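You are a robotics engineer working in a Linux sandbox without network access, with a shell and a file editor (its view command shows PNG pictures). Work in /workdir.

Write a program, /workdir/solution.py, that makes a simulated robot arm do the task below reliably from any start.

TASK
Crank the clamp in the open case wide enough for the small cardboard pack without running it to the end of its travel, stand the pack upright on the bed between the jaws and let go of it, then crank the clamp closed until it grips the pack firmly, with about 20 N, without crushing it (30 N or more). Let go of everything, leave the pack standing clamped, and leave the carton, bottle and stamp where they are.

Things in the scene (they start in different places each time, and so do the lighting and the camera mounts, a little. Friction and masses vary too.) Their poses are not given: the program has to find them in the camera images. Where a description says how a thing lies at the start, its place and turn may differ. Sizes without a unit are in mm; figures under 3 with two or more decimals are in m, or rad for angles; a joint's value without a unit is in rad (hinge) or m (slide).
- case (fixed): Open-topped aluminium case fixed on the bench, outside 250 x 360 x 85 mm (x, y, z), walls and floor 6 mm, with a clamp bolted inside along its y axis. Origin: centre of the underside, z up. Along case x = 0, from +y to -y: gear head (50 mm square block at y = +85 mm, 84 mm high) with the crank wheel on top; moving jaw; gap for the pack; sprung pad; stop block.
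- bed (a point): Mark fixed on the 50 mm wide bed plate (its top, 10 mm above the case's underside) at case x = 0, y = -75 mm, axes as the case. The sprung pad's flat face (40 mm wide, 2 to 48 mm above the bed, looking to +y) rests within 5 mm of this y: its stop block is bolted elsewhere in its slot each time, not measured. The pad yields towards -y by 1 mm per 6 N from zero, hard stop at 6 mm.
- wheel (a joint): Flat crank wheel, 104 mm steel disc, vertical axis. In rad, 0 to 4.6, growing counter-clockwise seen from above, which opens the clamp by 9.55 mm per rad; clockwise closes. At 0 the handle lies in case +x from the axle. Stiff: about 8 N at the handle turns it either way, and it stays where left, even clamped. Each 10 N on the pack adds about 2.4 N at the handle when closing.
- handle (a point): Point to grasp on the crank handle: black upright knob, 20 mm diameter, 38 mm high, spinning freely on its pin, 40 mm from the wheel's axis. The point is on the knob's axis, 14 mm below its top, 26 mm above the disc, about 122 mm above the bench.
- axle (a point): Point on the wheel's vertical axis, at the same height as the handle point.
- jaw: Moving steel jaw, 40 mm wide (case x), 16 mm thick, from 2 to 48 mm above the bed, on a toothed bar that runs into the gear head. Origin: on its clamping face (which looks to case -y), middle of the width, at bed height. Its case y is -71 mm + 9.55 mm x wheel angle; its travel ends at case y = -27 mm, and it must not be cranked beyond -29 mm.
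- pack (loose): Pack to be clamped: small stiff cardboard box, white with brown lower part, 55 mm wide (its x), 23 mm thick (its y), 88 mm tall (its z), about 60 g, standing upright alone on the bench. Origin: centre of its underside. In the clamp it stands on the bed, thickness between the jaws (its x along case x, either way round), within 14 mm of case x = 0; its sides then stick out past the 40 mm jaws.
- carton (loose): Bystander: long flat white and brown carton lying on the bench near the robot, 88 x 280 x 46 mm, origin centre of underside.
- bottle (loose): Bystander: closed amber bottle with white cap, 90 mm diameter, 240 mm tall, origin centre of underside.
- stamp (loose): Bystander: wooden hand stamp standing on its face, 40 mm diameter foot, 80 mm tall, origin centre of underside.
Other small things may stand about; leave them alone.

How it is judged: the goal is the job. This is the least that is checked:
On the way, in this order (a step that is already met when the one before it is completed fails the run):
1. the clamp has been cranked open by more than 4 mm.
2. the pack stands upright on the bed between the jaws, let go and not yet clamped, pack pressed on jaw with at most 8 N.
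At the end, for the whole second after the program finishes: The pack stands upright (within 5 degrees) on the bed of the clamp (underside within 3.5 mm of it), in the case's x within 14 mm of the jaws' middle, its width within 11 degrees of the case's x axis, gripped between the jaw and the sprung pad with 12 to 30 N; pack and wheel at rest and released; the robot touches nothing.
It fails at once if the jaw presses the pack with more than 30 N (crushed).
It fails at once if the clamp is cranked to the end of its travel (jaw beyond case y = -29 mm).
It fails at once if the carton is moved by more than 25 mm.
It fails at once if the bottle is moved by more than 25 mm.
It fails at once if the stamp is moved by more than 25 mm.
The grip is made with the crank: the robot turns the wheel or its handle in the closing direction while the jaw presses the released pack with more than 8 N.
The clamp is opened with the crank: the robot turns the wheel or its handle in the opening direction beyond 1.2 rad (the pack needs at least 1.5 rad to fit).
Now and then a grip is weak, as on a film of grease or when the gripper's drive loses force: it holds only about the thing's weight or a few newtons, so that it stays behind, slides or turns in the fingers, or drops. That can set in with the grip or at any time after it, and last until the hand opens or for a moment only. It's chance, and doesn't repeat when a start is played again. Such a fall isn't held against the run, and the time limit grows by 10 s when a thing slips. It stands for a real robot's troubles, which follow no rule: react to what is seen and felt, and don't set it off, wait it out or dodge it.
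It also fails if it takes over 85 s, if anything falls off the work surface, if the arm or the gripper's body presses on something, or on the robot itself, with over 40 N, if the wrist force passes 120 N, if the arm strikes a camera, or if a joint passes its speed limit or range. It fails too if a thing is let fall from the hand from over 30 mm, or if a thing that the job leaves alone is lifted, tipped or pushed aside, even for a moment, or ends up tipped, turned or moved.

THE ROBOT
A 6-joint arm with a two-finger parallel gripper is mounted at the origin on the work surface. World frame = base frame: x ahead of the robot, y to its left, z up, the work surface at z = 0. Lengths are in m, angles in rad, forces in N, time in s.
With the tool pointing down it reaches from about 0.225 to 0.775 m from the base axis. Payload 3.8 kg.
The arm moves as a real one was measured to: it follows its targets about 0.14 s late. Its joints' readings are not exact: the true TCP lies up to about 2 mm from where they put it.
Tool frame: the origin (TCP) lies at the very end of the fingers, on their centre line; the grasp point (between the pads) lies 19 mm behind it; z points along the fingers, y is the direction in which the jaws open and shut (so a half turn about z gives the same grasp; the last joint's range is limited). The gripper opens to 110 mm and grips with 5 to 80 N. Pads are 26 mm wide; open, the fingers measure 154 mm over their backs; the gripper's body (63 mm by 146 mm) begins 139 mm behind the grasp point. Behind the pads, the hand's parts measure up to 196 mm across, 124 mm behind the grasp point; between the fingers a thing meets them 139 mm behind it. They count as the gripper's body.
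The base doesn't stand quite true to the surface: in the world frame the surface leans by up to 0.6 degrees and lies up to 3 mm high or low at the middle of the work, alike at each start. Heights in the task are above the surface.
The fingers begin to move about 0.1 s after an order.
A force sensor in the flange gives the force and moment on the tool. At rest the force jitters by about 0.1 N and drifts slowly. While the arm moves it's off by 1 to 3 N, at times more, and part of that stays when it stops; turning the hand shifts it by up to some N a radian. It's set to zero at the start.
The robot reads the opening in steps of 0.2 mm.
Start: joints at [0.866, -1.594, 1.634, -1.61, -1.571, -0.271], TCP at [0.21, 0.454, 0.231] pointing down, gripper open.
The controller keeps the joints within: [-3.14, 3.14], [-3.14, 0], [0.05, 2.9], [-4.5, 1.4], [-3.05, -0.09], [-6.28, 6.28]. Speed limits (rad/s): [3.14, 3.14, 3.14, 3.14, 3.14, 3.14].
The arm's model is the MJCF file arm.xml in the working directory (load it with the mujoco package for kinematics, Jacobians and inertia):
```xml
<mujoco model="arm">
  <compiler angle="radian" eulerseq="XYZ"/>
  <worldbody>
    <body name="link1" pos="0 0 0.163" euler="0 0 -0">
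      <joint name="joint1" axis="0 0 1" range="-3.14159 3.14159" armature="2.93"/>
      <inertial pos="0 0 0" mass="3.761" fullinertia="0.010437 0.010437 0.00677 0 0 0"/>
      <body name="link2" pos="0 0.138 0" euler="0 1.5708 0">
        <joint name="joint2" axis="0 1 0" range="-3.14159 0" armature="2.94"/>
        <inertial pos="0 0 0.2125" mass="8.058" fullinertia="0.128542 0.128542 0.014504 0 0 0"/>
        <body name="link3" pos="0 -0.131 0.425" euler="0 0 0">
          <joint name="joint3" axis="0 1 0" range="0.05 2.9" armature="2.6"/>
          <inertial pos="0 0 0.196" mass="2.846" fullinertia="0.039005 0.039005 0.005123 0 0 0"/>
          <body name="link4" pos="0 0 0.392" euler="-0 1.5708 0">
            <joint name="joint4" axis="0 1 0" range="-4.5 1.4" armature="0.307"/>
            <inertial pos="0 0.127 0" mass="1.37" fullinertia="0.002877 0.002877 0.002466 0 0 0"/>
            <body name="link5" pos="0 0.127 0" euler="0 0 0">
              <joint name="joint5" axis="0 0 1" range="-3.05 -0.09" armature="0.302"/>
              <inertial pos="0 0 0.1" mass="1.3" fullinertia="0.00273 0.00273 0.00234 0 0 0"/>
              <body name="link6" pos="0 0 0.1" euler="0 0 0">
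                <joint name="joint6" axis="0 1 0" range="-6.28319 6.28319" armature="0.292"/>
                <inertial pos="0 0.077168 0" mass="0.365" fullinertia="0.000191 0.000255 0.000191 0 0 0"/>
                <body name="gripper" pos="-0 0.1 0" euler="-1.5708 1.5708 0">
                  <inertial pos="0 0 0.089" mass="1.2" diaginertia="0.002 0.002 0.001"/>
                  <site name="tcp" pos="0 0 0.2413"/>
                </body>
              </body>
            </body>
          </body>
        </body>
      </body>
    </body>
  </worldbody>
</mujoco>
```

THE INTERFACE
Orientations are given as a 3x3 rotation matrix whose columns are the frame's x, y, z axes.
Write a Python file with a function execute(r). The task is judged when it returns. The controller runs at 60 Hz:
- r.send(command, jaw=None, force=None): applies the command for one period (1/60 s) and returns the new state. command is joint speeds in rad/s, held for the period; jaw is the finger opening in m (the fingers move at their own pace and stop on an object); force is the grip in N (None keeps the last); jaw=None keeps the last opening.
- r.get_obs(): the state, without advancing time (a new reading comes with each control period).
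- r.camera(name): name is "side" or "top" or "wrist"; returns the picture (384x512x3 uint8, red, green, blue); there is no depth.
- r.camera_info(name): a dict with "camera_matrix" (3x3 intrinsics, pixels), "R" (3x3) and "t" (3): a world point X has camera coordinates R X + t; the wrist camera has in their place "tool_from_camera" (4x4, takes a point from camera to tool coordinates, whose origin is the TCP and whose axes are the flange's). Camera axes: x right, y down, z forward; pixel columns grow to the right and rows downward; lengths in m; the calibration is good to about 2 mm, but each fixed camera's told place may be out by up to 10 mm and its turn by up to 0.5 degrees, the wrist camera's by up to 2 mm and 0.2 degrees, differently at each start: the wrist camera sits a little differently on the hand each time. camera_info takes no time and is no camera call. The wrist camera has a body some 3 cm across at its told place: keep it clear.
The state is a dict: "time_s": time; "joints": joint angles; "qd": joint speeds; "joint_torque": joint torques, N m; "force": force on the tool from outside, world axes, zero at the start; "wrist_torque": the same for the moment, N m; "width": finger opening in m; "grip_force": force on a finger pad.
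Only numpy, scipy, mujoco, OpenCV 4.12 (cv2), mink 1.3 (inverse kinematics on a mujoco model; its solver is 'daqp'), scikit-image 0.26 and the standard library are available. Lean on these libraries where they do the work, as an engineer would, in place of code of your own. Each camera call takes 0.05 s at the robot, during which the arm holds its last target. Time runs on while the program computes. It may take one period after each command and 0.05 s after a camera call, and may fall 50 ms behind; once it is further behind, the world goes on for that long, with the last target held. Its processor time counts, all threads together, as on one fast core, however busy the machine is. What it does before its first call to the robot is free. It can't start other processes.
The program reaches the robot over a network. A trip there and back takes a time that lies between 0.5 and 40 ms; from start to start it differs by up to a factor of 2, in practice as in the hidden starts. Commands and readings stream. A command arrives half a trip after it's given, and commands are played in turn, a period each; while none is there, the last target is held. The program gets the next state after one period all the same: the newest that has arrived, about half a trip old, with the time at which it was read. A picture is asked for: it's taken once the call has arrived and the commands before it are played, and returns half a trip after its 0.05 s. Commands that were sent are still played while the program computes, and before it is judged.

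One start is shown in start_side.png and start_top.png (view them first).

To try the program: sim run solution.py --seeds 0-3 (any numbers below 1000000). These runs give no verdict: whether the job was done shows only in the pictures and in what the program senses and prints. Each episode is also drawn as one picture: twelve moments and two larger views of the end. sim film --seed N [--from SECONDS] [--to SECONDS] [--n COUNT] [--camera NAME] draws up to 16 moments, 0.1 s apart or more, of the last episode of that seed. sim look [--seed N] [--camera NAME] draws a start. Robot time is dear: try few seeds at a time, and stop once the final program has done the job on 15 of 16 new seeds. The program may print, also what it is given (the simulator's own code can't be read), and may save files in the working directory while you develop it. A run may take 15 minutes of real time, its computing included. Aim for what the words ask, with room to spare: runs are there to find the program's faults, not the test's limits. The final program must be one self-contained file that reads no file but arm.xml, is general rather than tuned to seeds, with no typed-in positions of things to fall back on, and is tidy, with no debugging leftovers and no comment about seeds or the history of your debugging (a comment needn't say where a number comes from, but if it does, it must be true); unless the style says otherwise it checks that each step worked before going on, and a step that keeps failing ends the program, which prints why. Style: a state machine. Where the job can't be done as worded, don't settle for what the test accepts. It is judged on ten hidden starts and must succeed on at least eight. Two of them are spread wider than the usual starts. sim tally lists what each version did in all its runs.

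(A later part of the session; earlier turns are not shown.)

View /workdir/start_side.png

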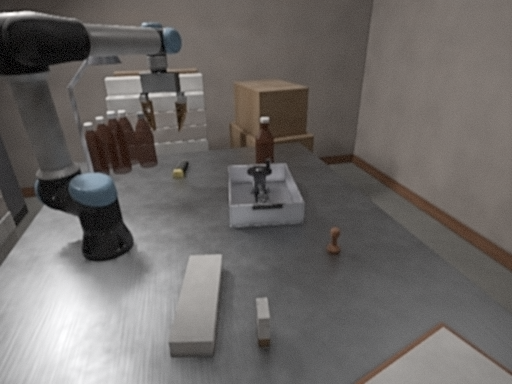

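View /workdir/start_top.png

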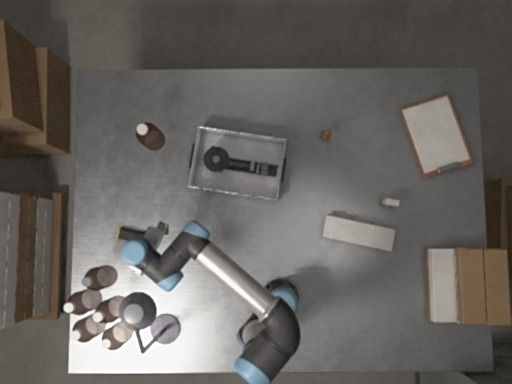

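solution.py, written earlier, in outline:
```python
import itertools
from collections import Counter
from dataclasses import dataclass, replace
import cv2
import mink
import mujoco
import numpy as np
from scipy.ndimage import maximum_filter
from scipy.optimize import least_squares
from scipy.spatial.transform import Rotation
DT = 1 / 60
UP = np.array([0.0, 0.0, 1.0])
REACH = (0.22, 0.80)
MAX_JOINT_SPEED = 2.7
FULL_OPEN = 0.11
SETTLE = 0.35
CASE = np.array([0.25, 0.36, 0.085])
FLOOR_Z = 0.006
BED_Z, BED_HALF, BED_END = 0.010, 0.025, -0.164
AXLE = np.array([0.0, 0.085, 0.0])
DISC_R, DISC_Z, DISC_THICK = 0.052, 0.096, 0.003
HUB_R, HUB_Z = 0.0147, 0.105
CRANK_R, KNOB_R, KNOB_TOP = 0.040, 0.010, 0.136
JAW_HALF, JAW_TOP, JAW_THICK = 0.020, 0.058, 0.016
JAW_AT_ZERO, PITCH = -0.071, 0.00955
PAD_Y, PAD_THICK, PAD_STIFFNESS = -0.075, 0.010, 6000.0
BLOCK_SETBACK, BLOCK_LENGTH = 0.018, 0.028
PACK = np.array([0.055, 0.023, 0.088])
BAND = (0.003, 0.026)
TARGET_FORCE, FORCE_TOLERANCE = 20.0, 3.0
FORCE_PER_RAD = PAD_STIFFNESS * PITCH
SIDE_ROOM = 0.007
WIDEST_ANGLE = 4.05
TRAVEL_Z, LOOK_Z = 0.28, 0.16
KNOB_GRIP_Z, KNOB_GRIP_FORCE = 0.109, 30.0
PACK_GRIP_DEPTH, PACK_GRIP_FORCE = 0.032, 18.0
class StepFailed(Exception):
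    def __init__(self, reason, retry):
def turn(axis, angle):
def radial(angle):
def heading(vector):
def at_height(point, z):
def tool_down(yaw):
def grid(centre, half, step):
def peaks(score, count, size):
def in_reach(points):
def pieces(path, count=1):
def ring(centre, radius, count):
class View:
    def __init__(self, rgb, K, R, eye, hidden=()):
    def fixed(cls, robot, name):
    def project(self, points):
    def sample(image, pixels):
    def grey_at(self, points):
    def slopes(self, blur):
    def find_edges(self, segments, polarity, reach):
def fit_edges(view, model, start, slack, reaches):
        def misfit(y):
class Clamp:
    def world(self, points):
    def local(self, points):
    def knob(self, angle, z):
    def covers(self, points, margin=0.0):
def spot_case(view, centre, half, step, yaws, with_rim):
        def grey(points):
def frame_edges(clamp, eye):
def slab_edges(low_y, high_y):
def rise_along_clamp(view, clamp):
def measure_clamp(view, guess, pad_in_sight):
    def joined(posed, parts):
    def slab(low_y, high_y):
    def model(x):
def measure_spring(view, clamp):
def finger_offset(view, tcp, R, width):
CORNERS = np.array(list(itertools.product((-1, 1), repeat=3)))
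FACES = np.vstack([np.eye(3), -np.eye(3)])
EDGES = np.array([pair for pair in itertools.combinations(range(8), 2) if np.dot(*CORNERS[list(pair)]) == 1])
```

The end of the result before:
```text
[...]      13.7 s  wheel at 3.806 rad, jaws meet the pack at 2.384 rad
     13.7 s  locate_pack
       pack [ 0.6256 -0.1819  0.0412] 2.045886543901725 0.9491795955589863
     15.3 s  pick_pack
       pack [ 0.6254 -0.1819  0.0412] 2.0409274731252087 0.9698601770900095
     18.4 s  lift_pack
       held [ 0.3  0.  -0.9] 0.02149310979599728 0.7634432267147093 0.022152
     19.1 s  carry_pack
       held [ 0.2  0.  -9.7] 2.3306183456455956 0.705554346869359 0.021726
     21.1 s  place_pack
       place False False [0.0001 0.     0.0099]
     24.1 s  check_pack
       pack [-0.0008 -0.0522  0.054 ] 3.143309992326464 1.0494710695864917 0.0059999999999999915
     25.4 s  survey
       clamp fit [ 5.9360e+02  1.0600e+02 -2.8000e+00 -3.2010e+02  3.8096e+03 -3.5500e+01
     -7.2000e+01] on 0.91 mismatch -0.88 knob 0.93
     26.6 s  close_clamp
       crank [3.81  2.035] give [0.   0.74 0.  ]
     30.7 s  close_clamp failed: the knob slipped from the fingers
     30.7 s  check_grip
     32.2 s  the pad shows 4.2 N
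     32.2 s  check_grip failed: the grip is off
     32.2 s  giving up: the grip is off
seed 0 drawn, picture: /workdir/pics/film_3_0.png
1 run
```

```bash
cd /workdir; cat > dev/show.py <<'E'
import sys,pickle; sys.path.insert(0,'.')
from solution import *
np.set_printoptions(precision=2,suppress=True,linewidth=200)
def load(s): return pickle.load(open(f'dev/data/s{s}.pkl','rb'))
def sheet(ims,cols,name='dev/v.png'):
    while len(ims)%cols: ims.append(np.zeros_like(ims[0]))
    cv2.imwrite(name,np.vstack([np.hstack(ims[i:i+cols]) for i in range(0,len(ims),cols)]))
def trace(D,t0,t1,step=6):
    m=mujoco.MjModel.from_xml_path('arm.xml'); d=mujoco.MjData(m); f0=None
    for o,c,j,p in D['obs'][::step]:
        if t0<=o['time_s']<=t1:
            d.qpos[:]=o['joints']; mujoco.mj_kinematics(m,d); R=d.site_xmat[0].reshape(3,3)
            if f0 is None: f0=o['force']
            print(f"{o['time_s']:.2f}",d.site_xpos[0]*1e3,'err',(p-d.site_xpos[0])@R*1e3,'F',(o['force']-f0)@R,f"w {o['width']*1e3:.1f} g {o['grip_force']:.1f}")
if __name__=='__main__':
    D=load(sys.argv[1])
    if len(sys.argv)>2: trace(D,float(sys.argv[2]),float(sys.argv[3]),int(sys.argv[4]) if len(sys.argv)>4 else 6)
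    else:
        ims=[]
        for v in D['views']:
            im=v[1][0][...,::-1].copy(); V=View(*v[1])
            cv2.drawContours(im,cv2.findContours(V.clear.astype('u1'),cv2.RETR_LIST,1)[0],-1,(0,255,0)); cv2.putText(im,v[0],(5,15),0,.5,(0,255,255)); ims.append(im)
        sheet(ims,4)
E
python dev/show.py 0; python dev/show.py 0 5.6 12.4 8; echo;  python dev/show.py 0 17.5 23.6 8; echo; python dev/show.py 0 27.7 30.4 4
```

View /workdir/dev/v.png

```text
5.64 [655.5  205.8  145.43] err [ 0.18  0.04 13.21] F [0. 0. 0.] w 42.0 g 0.0
5.78 [655.45 205.79 131.72] err [ 0.13  0.03 14.54] F [-0.4  -0.69  0.12] w 42.0 g 0.0
5.91 [655.3  205.77 117.66] err [-0.02 -0.01  9.5 ] F [-0.68 -0.88  0.6 ] w 42.0 g 0.0
6.04 [655.2  205.76 109.16] err [-0.13 -0.04  2.67] F [-0.88 -0.29  0.89] w 42.0 g 0.0
6.17 [655.25 205.76 106.84] err [-0.07 -0.02  0.35] F [-0.78  0.    0.66] w 42.0 g 0.0
6.31 [655.31 205.78 106.55] err [-0.01 -0.01  0.05] F [-0.72 -0.1   0.9 ] w 27.7 g 0.0
6.44 [655.49 205.09 106.57] err [-0.12  0.63  0.07] F [ 0.32 -3.94  0.18] w 17.3 g 30.0
6.58 [655.5  205.05 106.56] err [-0.13  0.62  0.07] F [ 0.38 -4.02  0.2 ] w 17.3 g 30.0
6.71 [655.52 205.01 106.56] err [-0.13  0.62  0.06] F [ 0.56 -3.85  0.21] w 17.3 g 30.0
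6.84 [655.52 205.   106.56] err [-0.13  0.59  0.07] F [ 0.44 -3.63  0.07] w 17.3 g 30.0
6.97 [655.53 204.99 106.56] err [-0.12  0.56  0.07] F [ 0.38 -3.49 -0.03] w 17.3 g 30.0
7.11 [655.52 205.   106.56] err [-0.12  0.61  0.05] F [ 0.47 -3.33  0.13] w 17.3 g 30.0
7.24 [655.48 205.07 106.56] err [-0.09  0.81  0.04] F [-0.05 -3.83  0.36] w 17.3 g 30.0
7.38 [655.43 205.16 106.58] err [-0.03  1.35  0.05] F [-0.69 -5.53  0.92] w 17.3 g 30.0
7.51 [655.33 205.32 106.59] err [0.07 2.28 0.05] F [-1.28 -8.7   2.02] w 17.3 g 30.0
7.64 [654.83 206.12 106.58] err [0.19 2.99 0.06] F [-1.25 -8.91  1.77] w 17.3 g 30.0
7.78 [653.91 207.49 106.59] err [0.37 3.59 0.07] F [-0.93 -8.95  1.62] w 17.3 g 30.0
7.91 [652.56 209.29 106.57] err [0.63 4.21 0.06] F [-0.49 -9.35  0.98] w 17.3 g 30.0
8.04 [650.69 211.46 106.58] err [1.05 4.79 0.07] F [ 0.07 -9.86  1.21] w 17.3 g 30.0
8.18 [648.2  213.91 106.57] err [1.61 5.29 0.05] F [  0.29 -10.27   1.  ] w 17.3 g 30.0
8.31 [645.04 216.49 106.58] err [2.34 5.67 0.06] F [  0.62 -11.3    0.83] w 17.3 g 30.0
8.44 [641.07 219.01 106.54] err [3.15 5.83 0.01] F [  0.28 -11.81   1.85] w 17.3 g 30.0
8.57 [636.4  221.27 106.55] err [4.09 5.76 0.04] F [ -1.26 -12.55   2.83] w 17.3 g 30.0
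8.71 [631.04 223.01 106.57] err [5.08 5.41 0.08] F [ -2.27 -13.29   2.35] w 17.3 g 30.0
8.84 [625.07 224.02 106.58] err [5.98 4.75 0.12] F [ -3.87 -12.68   3.63] w 17.3 g 30.0
8.97 [618.74 224.11 106.6 ] err [6.75 3.81 0.17] F [ -5.24 -13.84   3.47] w 17.3 g 30.0
9.11 [612.28 223.06 106.62] err [7.29 2.74 0.23] F [ -6.83 -12.83   4.87] w 17.3 g 30.0
9.24 [605.94 221.02 106.63] err [7.55 1.42 0.29] F [ -9.35 -11.69   5.27] w 17.3 g 30.0
9.38 [600.03 217.95 106.65] err [7.53 0.07 0.37] F [-11.62 -10.38   5.57] w 17.3 g 30.0
9.51 [594.79 214.   106.66] err [ 7.2  -1.24  0.43] F [-12.76  -8.49   6.2 ] w 17.3 g 30.0
9.64 [590.38 209.4  106.65] err [ 6.62 -2.43  0.49] F [-13.92  -7.24   4.95] w 17.3 g 30.0
9.78 [586.92 204.4  106.66] err [ 5.86 -3.4   0.54] F [-13.57  -3.56   4.43] w 17.3 g 30.0
9.91 [584.38 199.24 106.64] err [ 4.97 -4.12  0.56] F [-12.92  -0.28   2.91] w 17.3 g 30.0
10.04 [582.77 194.19 106.68] err [ 4.1  -4.55  0.62] F [-11.57   2.8    1.3 ] w 17.3 g 30.0
10.18 [581.86 189.4  106.68] err [ 3.19 -4.7   0.61] F [-10.28   4.67  -0.57] w 17.3 g 30.0
10.31 [581.54 185.04 106.67] err [ 2.37 -4.6   0.56] F [-7.45  5.66 -2.1 ] w 17.3 g 30.0
10.44 [581.65 181.22 106.66] err [ 1.68 -4.3   0.51] F [-5.48  8.2  -3.52] w 17.3 g 30.0
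10.57 [582.02 178.   106.67] err [ 1.14 -3.84  0.45] F [-3.22  8.23 -4.53] w 17.3 g 30.0
10.71 [582.51 175.4  106.68] err [ 0.75 -3.31  0.39] F [-2.07  8.2  -4.94] w 17.3 g 30.0
10.84 [583.   173.42 106.69] err [ 0.5  -2.76  0.32] F [-0.98  8.61 -4.77] w 17.3 g 30.0
10.97 [583.41 172.02 106.7 ] err [ 0.33 -2.24  0.26] F [-0.55  8.43 -4.24] w 17.3 g 30.0
11.11 [583.69 171.13 106.72] err [ 0.24 -1.81  0.21] F [-0.01  8.63 -3.44] w 17.3 g 30.0
11.24 [583.85 170.65 106.73] err [ 0.2  -1.49  0.16] F [-0.16  8.66 -2.7 ] w 17.3 g 30.0
11.38 [583.92 170.46 106.75] err [ 0.19 -1.31  0.14] F [ 0.06  8.44 -2.2 ] w 17.3 g 30.0
11.51 [583.92 170.43 106.76] err [ 0.18 -1.28  0.1 ] F [-0.37  8.67 -1.76] w 17.3 g 30.0
11.64 [583.92 170.42 106.77] err [ 0.17 -1.27  0.08] F [-0.23  8.65 -1.67] w 17.3 g 30.0
11.78 [583.93 170.38 106.78] err [ 0.16 -1.23  0.08] F [-0.75  4.45  0.04] w 19.0 g 3.0
11.91 [584.26 169.23 106.71] err [ 0.   -0.05  0.01] F [-0.78  0.09  1.12] w 34.7 g 0.0
12.04 [584.27 169.2  106.71] err [ 0.   -0.01  0.01] F [-0.91  0.18  1.22] w 36.0 g 0.0
12.18 [584.17 169.18 107.12] err [-0.1  -0.04 -6.31] F [-0.87 -0.08  2.45] w 36.0 g 0.0
12.31 [583.97 169.16 116.03] err [ -0.26  -0.08 -20.47] F [-0.85 -0.18  2.6 ] w 36.0 g 0.0

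17.56 [ 625.55 -181.97   92.9 ] err [ 0.14 -0.12 12.2 ] F [0. 0. 0.] w 43.0 g 0.0
17.69 [ 625.53 -181.96   80.02] err [ 0.13 -0.11 14.73] F [ 0.34 -0.12 -0.94] w 43.0 g 0.0
17.82 [ 625.38 -181.89   65.66] err [-0.01  0.   10.35] F [-0.71  0.77 -0.59] w 43.0 g 0.0
17.96 [ 625.26 -181.83   56.36] err [-0.11  0.08  3.2 ] F [-0.16  0.5  -0.89] w 43.0 g 0.0
18.09 [ 625.3  -181.85   53.59] err [-0.08  0.06  0.43] F [-0.66  0.46 -1.31] w 43.0 g 0.0
18.23 [ 625.36 -181.88   53.21] err [-0.03  0.01  0.05] F [-0.91  0.55 -1.04] w 33.9 g 0.0
18.36 [ 625.38 -181.9    53.2 ] err [ 0.   -0.    0.04] F [-0.48  0.62 -1.53] w 22.2 g 18.0
18.49 [ 625.34 -181.87   53.26] err [-0.04  0.02 -2.86] F [-0.74  0.76 -0.08] w 22.2 g 18.0
18.62 [ 625.16 -181.78   57.52] err [-0.2   0.14 -9.2 ] F [0.63 0.29 2.15] w 22.2 g 18.0
18.76 [ 625.48 -181.93   65.53] err [ 0.08 -0.07 -2.63] F [-0.45  0.25 -0.16] w 22.2 g 18.0
18.89 [ 625.41 -181.9    67.76] err [ 0.02 -0.02 -0.4 ] F [-0.89  0.71  0.64] w 22.2 g 18.0
19.02 [ 625.36 -181.88   68.04] err [-0.03  0.01 -0.12] F [-1.2   0.51  1.11] w 22.2 g 18.0
19.30 [ 625.34 -181.86   68.09] err [-0.05  0.02 -1.05] F [-1.02  0.42  0.93] w 22.2 g 18.0
19.43 [ 625.09 -181.74   70.95] err [ -0.25   0.18 -15.38] F [-0.42  0.48  2.5 ] w 22.2 g 18.0
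19.57 [ 625.06 -181.74   89.31] err [ -0.23   0.18 -32.42] F [-1.19  0.48  2.57] w 22.2 g 18.0
19.70 [ 625.61 -182.01  122.23] err [  0.29  -0.14 -30.88] F [-1.2   0.24  1.15] w 22.6 g 6.4
19.83 [ 625.69 -181.19  150.59] err [  8.85   2.01 -12.53] F [-1.6  -0.62 -0.18] w 21.7 g 18.0
19.97 [ 622.86 -168.84  161.04] err [30.22  9.54 -2.15] F [-3.98 -0.67 -0.71] w 21.7 g 18.0
20.10 [ 615.77 -133.58  162.7 ] err [48.65 21.71 -0.47] F [-4.82  0.21  0.72] w 21.7 g 18.0
20.23 [605.01 -78.82 163.09] err [50.46 33.79 -0.07] F [-0.48  1.55  1.13] w 21.7 g 18.0
20.37 [592.97 -19.75 163.24] err [35.63 35.02  0.09] F [-0.54  4.52 -0.74] w 21.7 g 18.0
20.50 [583.09  26.1  163.28] err [16.06 21.27  0.13] F [0.54 7.08 0.67] w 21.7 g 18.0
20.63 [577.98  48.74 163.28] err [3.51 5.34 0.12] F [-1.41  7.63  1.18] w 21.7 g 18.0
20.77 [576.67  54.11 163.16] err [ 0.45  0.75 -0.  ] F [-1.35  7.35  0.07] w 21.7 g 18.0
20.90 [576.46  54.86 163.11] err [ 0.02  0.1  -0.05] F [-1.87  6.96  0.19] w 21.7 g 18.0
21.08 [576.43  54.96 163.09] err [-0.04  0.01 -0.07] F [-1.8   6.82  0.19] w 21.7 g 18.0
21.22 [576.43  54.97 163.09] err [-0.05  0.    0.09] F [-2.05  6.95 -0.02] w 21.7 g 18.0
21.35 [576.48  54.96 162.58] err [-0.   -0.    2.95] F [-1.71  6.91 -0.46] w 21.7 g 18.0
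21.48 [576.52  54.96 158.59] err [ 0.04 -0.02  8.79] F [-1.43  7.39 -0.49] w 21.7 g 18.0
21.62 [576.62  54.95 148.65] err [ 0.14 -0.04 14.86] F [-1.56  7.68 -0.53] w 21.7 g 18.0
21.75 [576.63  54.95 132.87] err [ 0.15 -0.04 18.58] F [-1.51  9.1  -0.54] w 21.7 g 18.0
21.88 [576.59  54.95 113.81] err [ 0.1  -0.02 18.64] F [-2.    7.24 -0.73] w 21.7 g 18.0
22.02 [576.49  54.95  95.34] err [ 0.01  0.   15.18] F [-1.86  7.78  0.48] w 21.7 g 18.0
22.15 [576.37  54.98  80.84] err [-0.11  0.02  9.23] F [-1.71  7.59  1.02] w 21.7 g 18.0
22.28 [576.42  55.03  72.77] err [-0.07 -0.05  3.48] F [  7.5    7.13 -27.26] w 21.7 g 18.0
22.42 [577.4   55.14  72.7 ] err [ 0.98 -0.49  0.03] F [  8.73   7.06 -32.35] w 21.7 g 18.1
22.55 [576.72  55.06  73.18] err [ 0.38 -0.2   0.02] F [-1.35  7.78 -3.65] w 21.7 g 18.0
22.68 [576.53  55.    73.28] err [ 0.22 -0.09  0.17] F [-2.56  7.81 -1.39] w 21.7 g 18.0
22.82 [576.5   55.    73.23] err [ 0.19 -0.08  0.6 ] F [-2.28  8.21 -2.08] w 21.7 g 18.0
22.95 [576.64  54.99  72.99] err [ 0.31 -0.11  1.35] F [ 0.07  7.7  -8.94] w 21.7 g 18.0
23.08 [576.84  55.02  72.98] err [ 0.21 -0.1  -0.05] F [  0.54   7.21 -10.18] w 21.7 g 18.0
23.22 [576.83  55.02  73.26] err [ 0.2  -0.1   0.23] F [-1.34  7.65 -3.65] w 21.7 g 18.0
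23.35 [576.71  55.    73.18] err [ 0.09 -0.04  0.15] F [-1.84  7.44 -0.34] w 30.2 g 0.0
23.48 [576.61  55.    73.04] err [-0.01 -0.01  0.  ] F [-1.93  7.36 -0.45] w 38.6 g 0.0

27.73 [582.11 172.93 155.01] err [0.03 0.62 0.01] F [0. 0. 0.] w 42.0 g 0.0
27.79 [582.47 173.01 154.98] err [ 0.01  0.26 -0.02] F [-0.04 -0.03 -0.32] w 42.0 g 0.0
27.86 [582.62 173.04 154.98] err [ 0.    0.1  -0.02] F [-0.21 -0.27 -0.27] w 42.0 g 0.0
27.93 [582.68 173.05 154.99] err [ 0.01  0.04 -0.01] F [-0.17 -0.43 -0.33] w 42.0 g 0.0
27.99 [582.7  173.06 154.99] err [-0.01  0.02 -0.01] F [-0.02 -0.42 -0.27] w 42.0 g 0.0
28.06 [582.71 173.06 155.  ] err [0.   0.01 0.04] F [-0.08 -0.12 -0.47] w 42.0 g 0.0
28.12 [582.72 173.06 154.97] err [-0.   -0.    0.87] F [ 0.2  -0.13 -0.26] w 42.0 g 0.0
28.19 [582.77 173.07 154.63] err [-0.   -0.05  3.21] F [-0.2  -0.57 -0.76] w 42.0 g 0.0
28.26 [582.83 173.07 153.27] err [ 0.   -0.11  6.63] F [ 0.26 -0.61 -0.78] w 42.0 g 0.0
28.32 [582.85 173.08 150.25] err [-0.   -0.14 10.2 ] F [ 0.06  0.44 -1.8 ] w 42.0 g 0.0
28.39 [582.9  173.08 145.46] err [ 0.   -0.19 13.12] F [-0.04  0.88 -1.37] w 42.0 g 0.0
28.46 [582.9  173.09 139.1 ] err [-0.   -0.19 14.68] F [-0.3  -0.31 -0.52] w 42.0 g 0.0
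28.52 [582.85 173.08 131.79] err [-0.   -0.13 14.55] F [-0.73 -0.01 -0.6 ] w 42.0 g 0.0
28.59 [582.79 173.07 124.39] err [ 0.   -0.07 12.78] F [0.04 0.45 0.44] w 42.0 g 0.0
28.66 [582.71 173.06 117.71] err [-0.01  0.02  9.69] F [-0.04  0.98 -0.96] w 42.0 g 0.0
28.73 [582.63 173.05 112.48] err [-0.    0.1   6.02] F [ 0.37  0.41 -0.36] w 42.0 g 0.0
28.79 [582.59 173.05 109.06] err [-0.01  0.14  2.83] F [ 0.04  0.26 -0.3 ] w 42.0 g 0.0
28.86 [582.61 173.05 107.33] err [-0.01  0.11  1.11] F [ 0.41  0.19 -0.32] w 42.0 g 0.0
28.93 [582.65 173.05 106.62] err [-0.    0.08  0.39] F [-0.03  0.38 -0.75] w 42.0 g 0.0
28.99 [582.69 173.06 106.37] err [-0.01  0.04  0.14] F [-0.14  0.45 -0.95] w 42.0 g 0.0
29.06 [582.71 173.06 106.28] err [-0.    0.02  0.06] F [ 0.22  0.24 -0.96] w 27.7 g 0.0
29.12 [583.98 173.21 106.59] err [ 0.04 -1.17  0.36] F [-0.2  13.41  6.26] w 16.0 g 30.0
29.19 [583.99 173.2  106.51] err [ 0.04 -1.09  0.28] F [-0.26 12.5   4.57] w 16.0 g 30.0
29.26 [584.01 173.21 106.49] err [ 0.04 -1.03  0.26] F [ 0.12 11.95  4.38] w 16.0 g 30.0
29.32 [584.04 173.21 106.49] err [ 0.04 -0.98  0.26] F [-0.38 11.58  3.69] w 16.0 g 30.0
29.39 [584.07 173.22 106.48] err [ 0.04 -0.93  0.25] F [-0.02 10.79  3.93] w 16.0 g 30.0
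29.46 [584.09 173.22 106.48] err [ 0.04 -0.88  0.25] F [ 0.09 10.19  3.31] w 16.0 g 30.0
29.52 [584.12 173.22 106.47] err [ 0.04 -0.84  0.24] F [-0.09  9.81  3.18] w 16.0 g 30.0
29.59 [584.14 173.23 106.46] err [ 0.04 -0.8   0.23] F [-0.1   9.04  2.72] w 16.0 g 30.0
29.66 [584.17 173.23 106.45] err [ 0.04 -0.76  0.23] F [-0.36  8.84  2.66] w 16.0 g 30.0
29.73 [584.19 173.23 106.45] err [ 0.04 -0.69  0.21] F [-0.14  8.43  2.23] w 16.0 g 30.0
29.79 [584.22 173.24 106.45] err [ 0.   -0.19  0.04] F [0.02 7.53 2.35] w 16.0 g 30.0
29.86 [584.33 173.25 106.47] err [ 0.   -0.15  0.01] F [0.01 6.07 1.78] w 16.0 g 30.0
29.93 [584.4  173.26 106.46] err [-0.   -0.22  0.01] F [-0.03  4.44  1.58] w 16.0 g 30.0
29.99 [584.25 173.24 106.42] err [ 0.01 -0.07 -0.03] F [ 0.17  0.26 -0.4 ] w 24.9 g 0.0
30.06 [584.15 173.23 106.42] err [-0.01  0.03 -0.04] F [-0.16  0.42 -0.73] w 33.2 g 0.0
30.12 [584.17 173.23 106.44] err [-0.    0.01 -0.02] F [-0.06  0.33 -0.62] w 35.4 g 0.0
30.19 [584.17 173.24 106.45] err [-0.01  0.01 -0.  ] F [-0.28  0.29 -0.67] w 35.8 g 0.0
30.26 [584.18 173.24 106.45] err [-0.01  0.01 -0.16] F [ 0.03  0.36 -0.62] w 36.0 g 0.0
30.32 [584.13 173.23 106.54] err [-0.    0.05 -3.14] F [-0.38  0.28 -0.06] w 36.0 g 0.0
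30.39 [584.01 173.22 107.76] err [ -0.01   0.17 -10.2 ] F [-0.03  0.95  1.29] w 36.0 g 0.0
```

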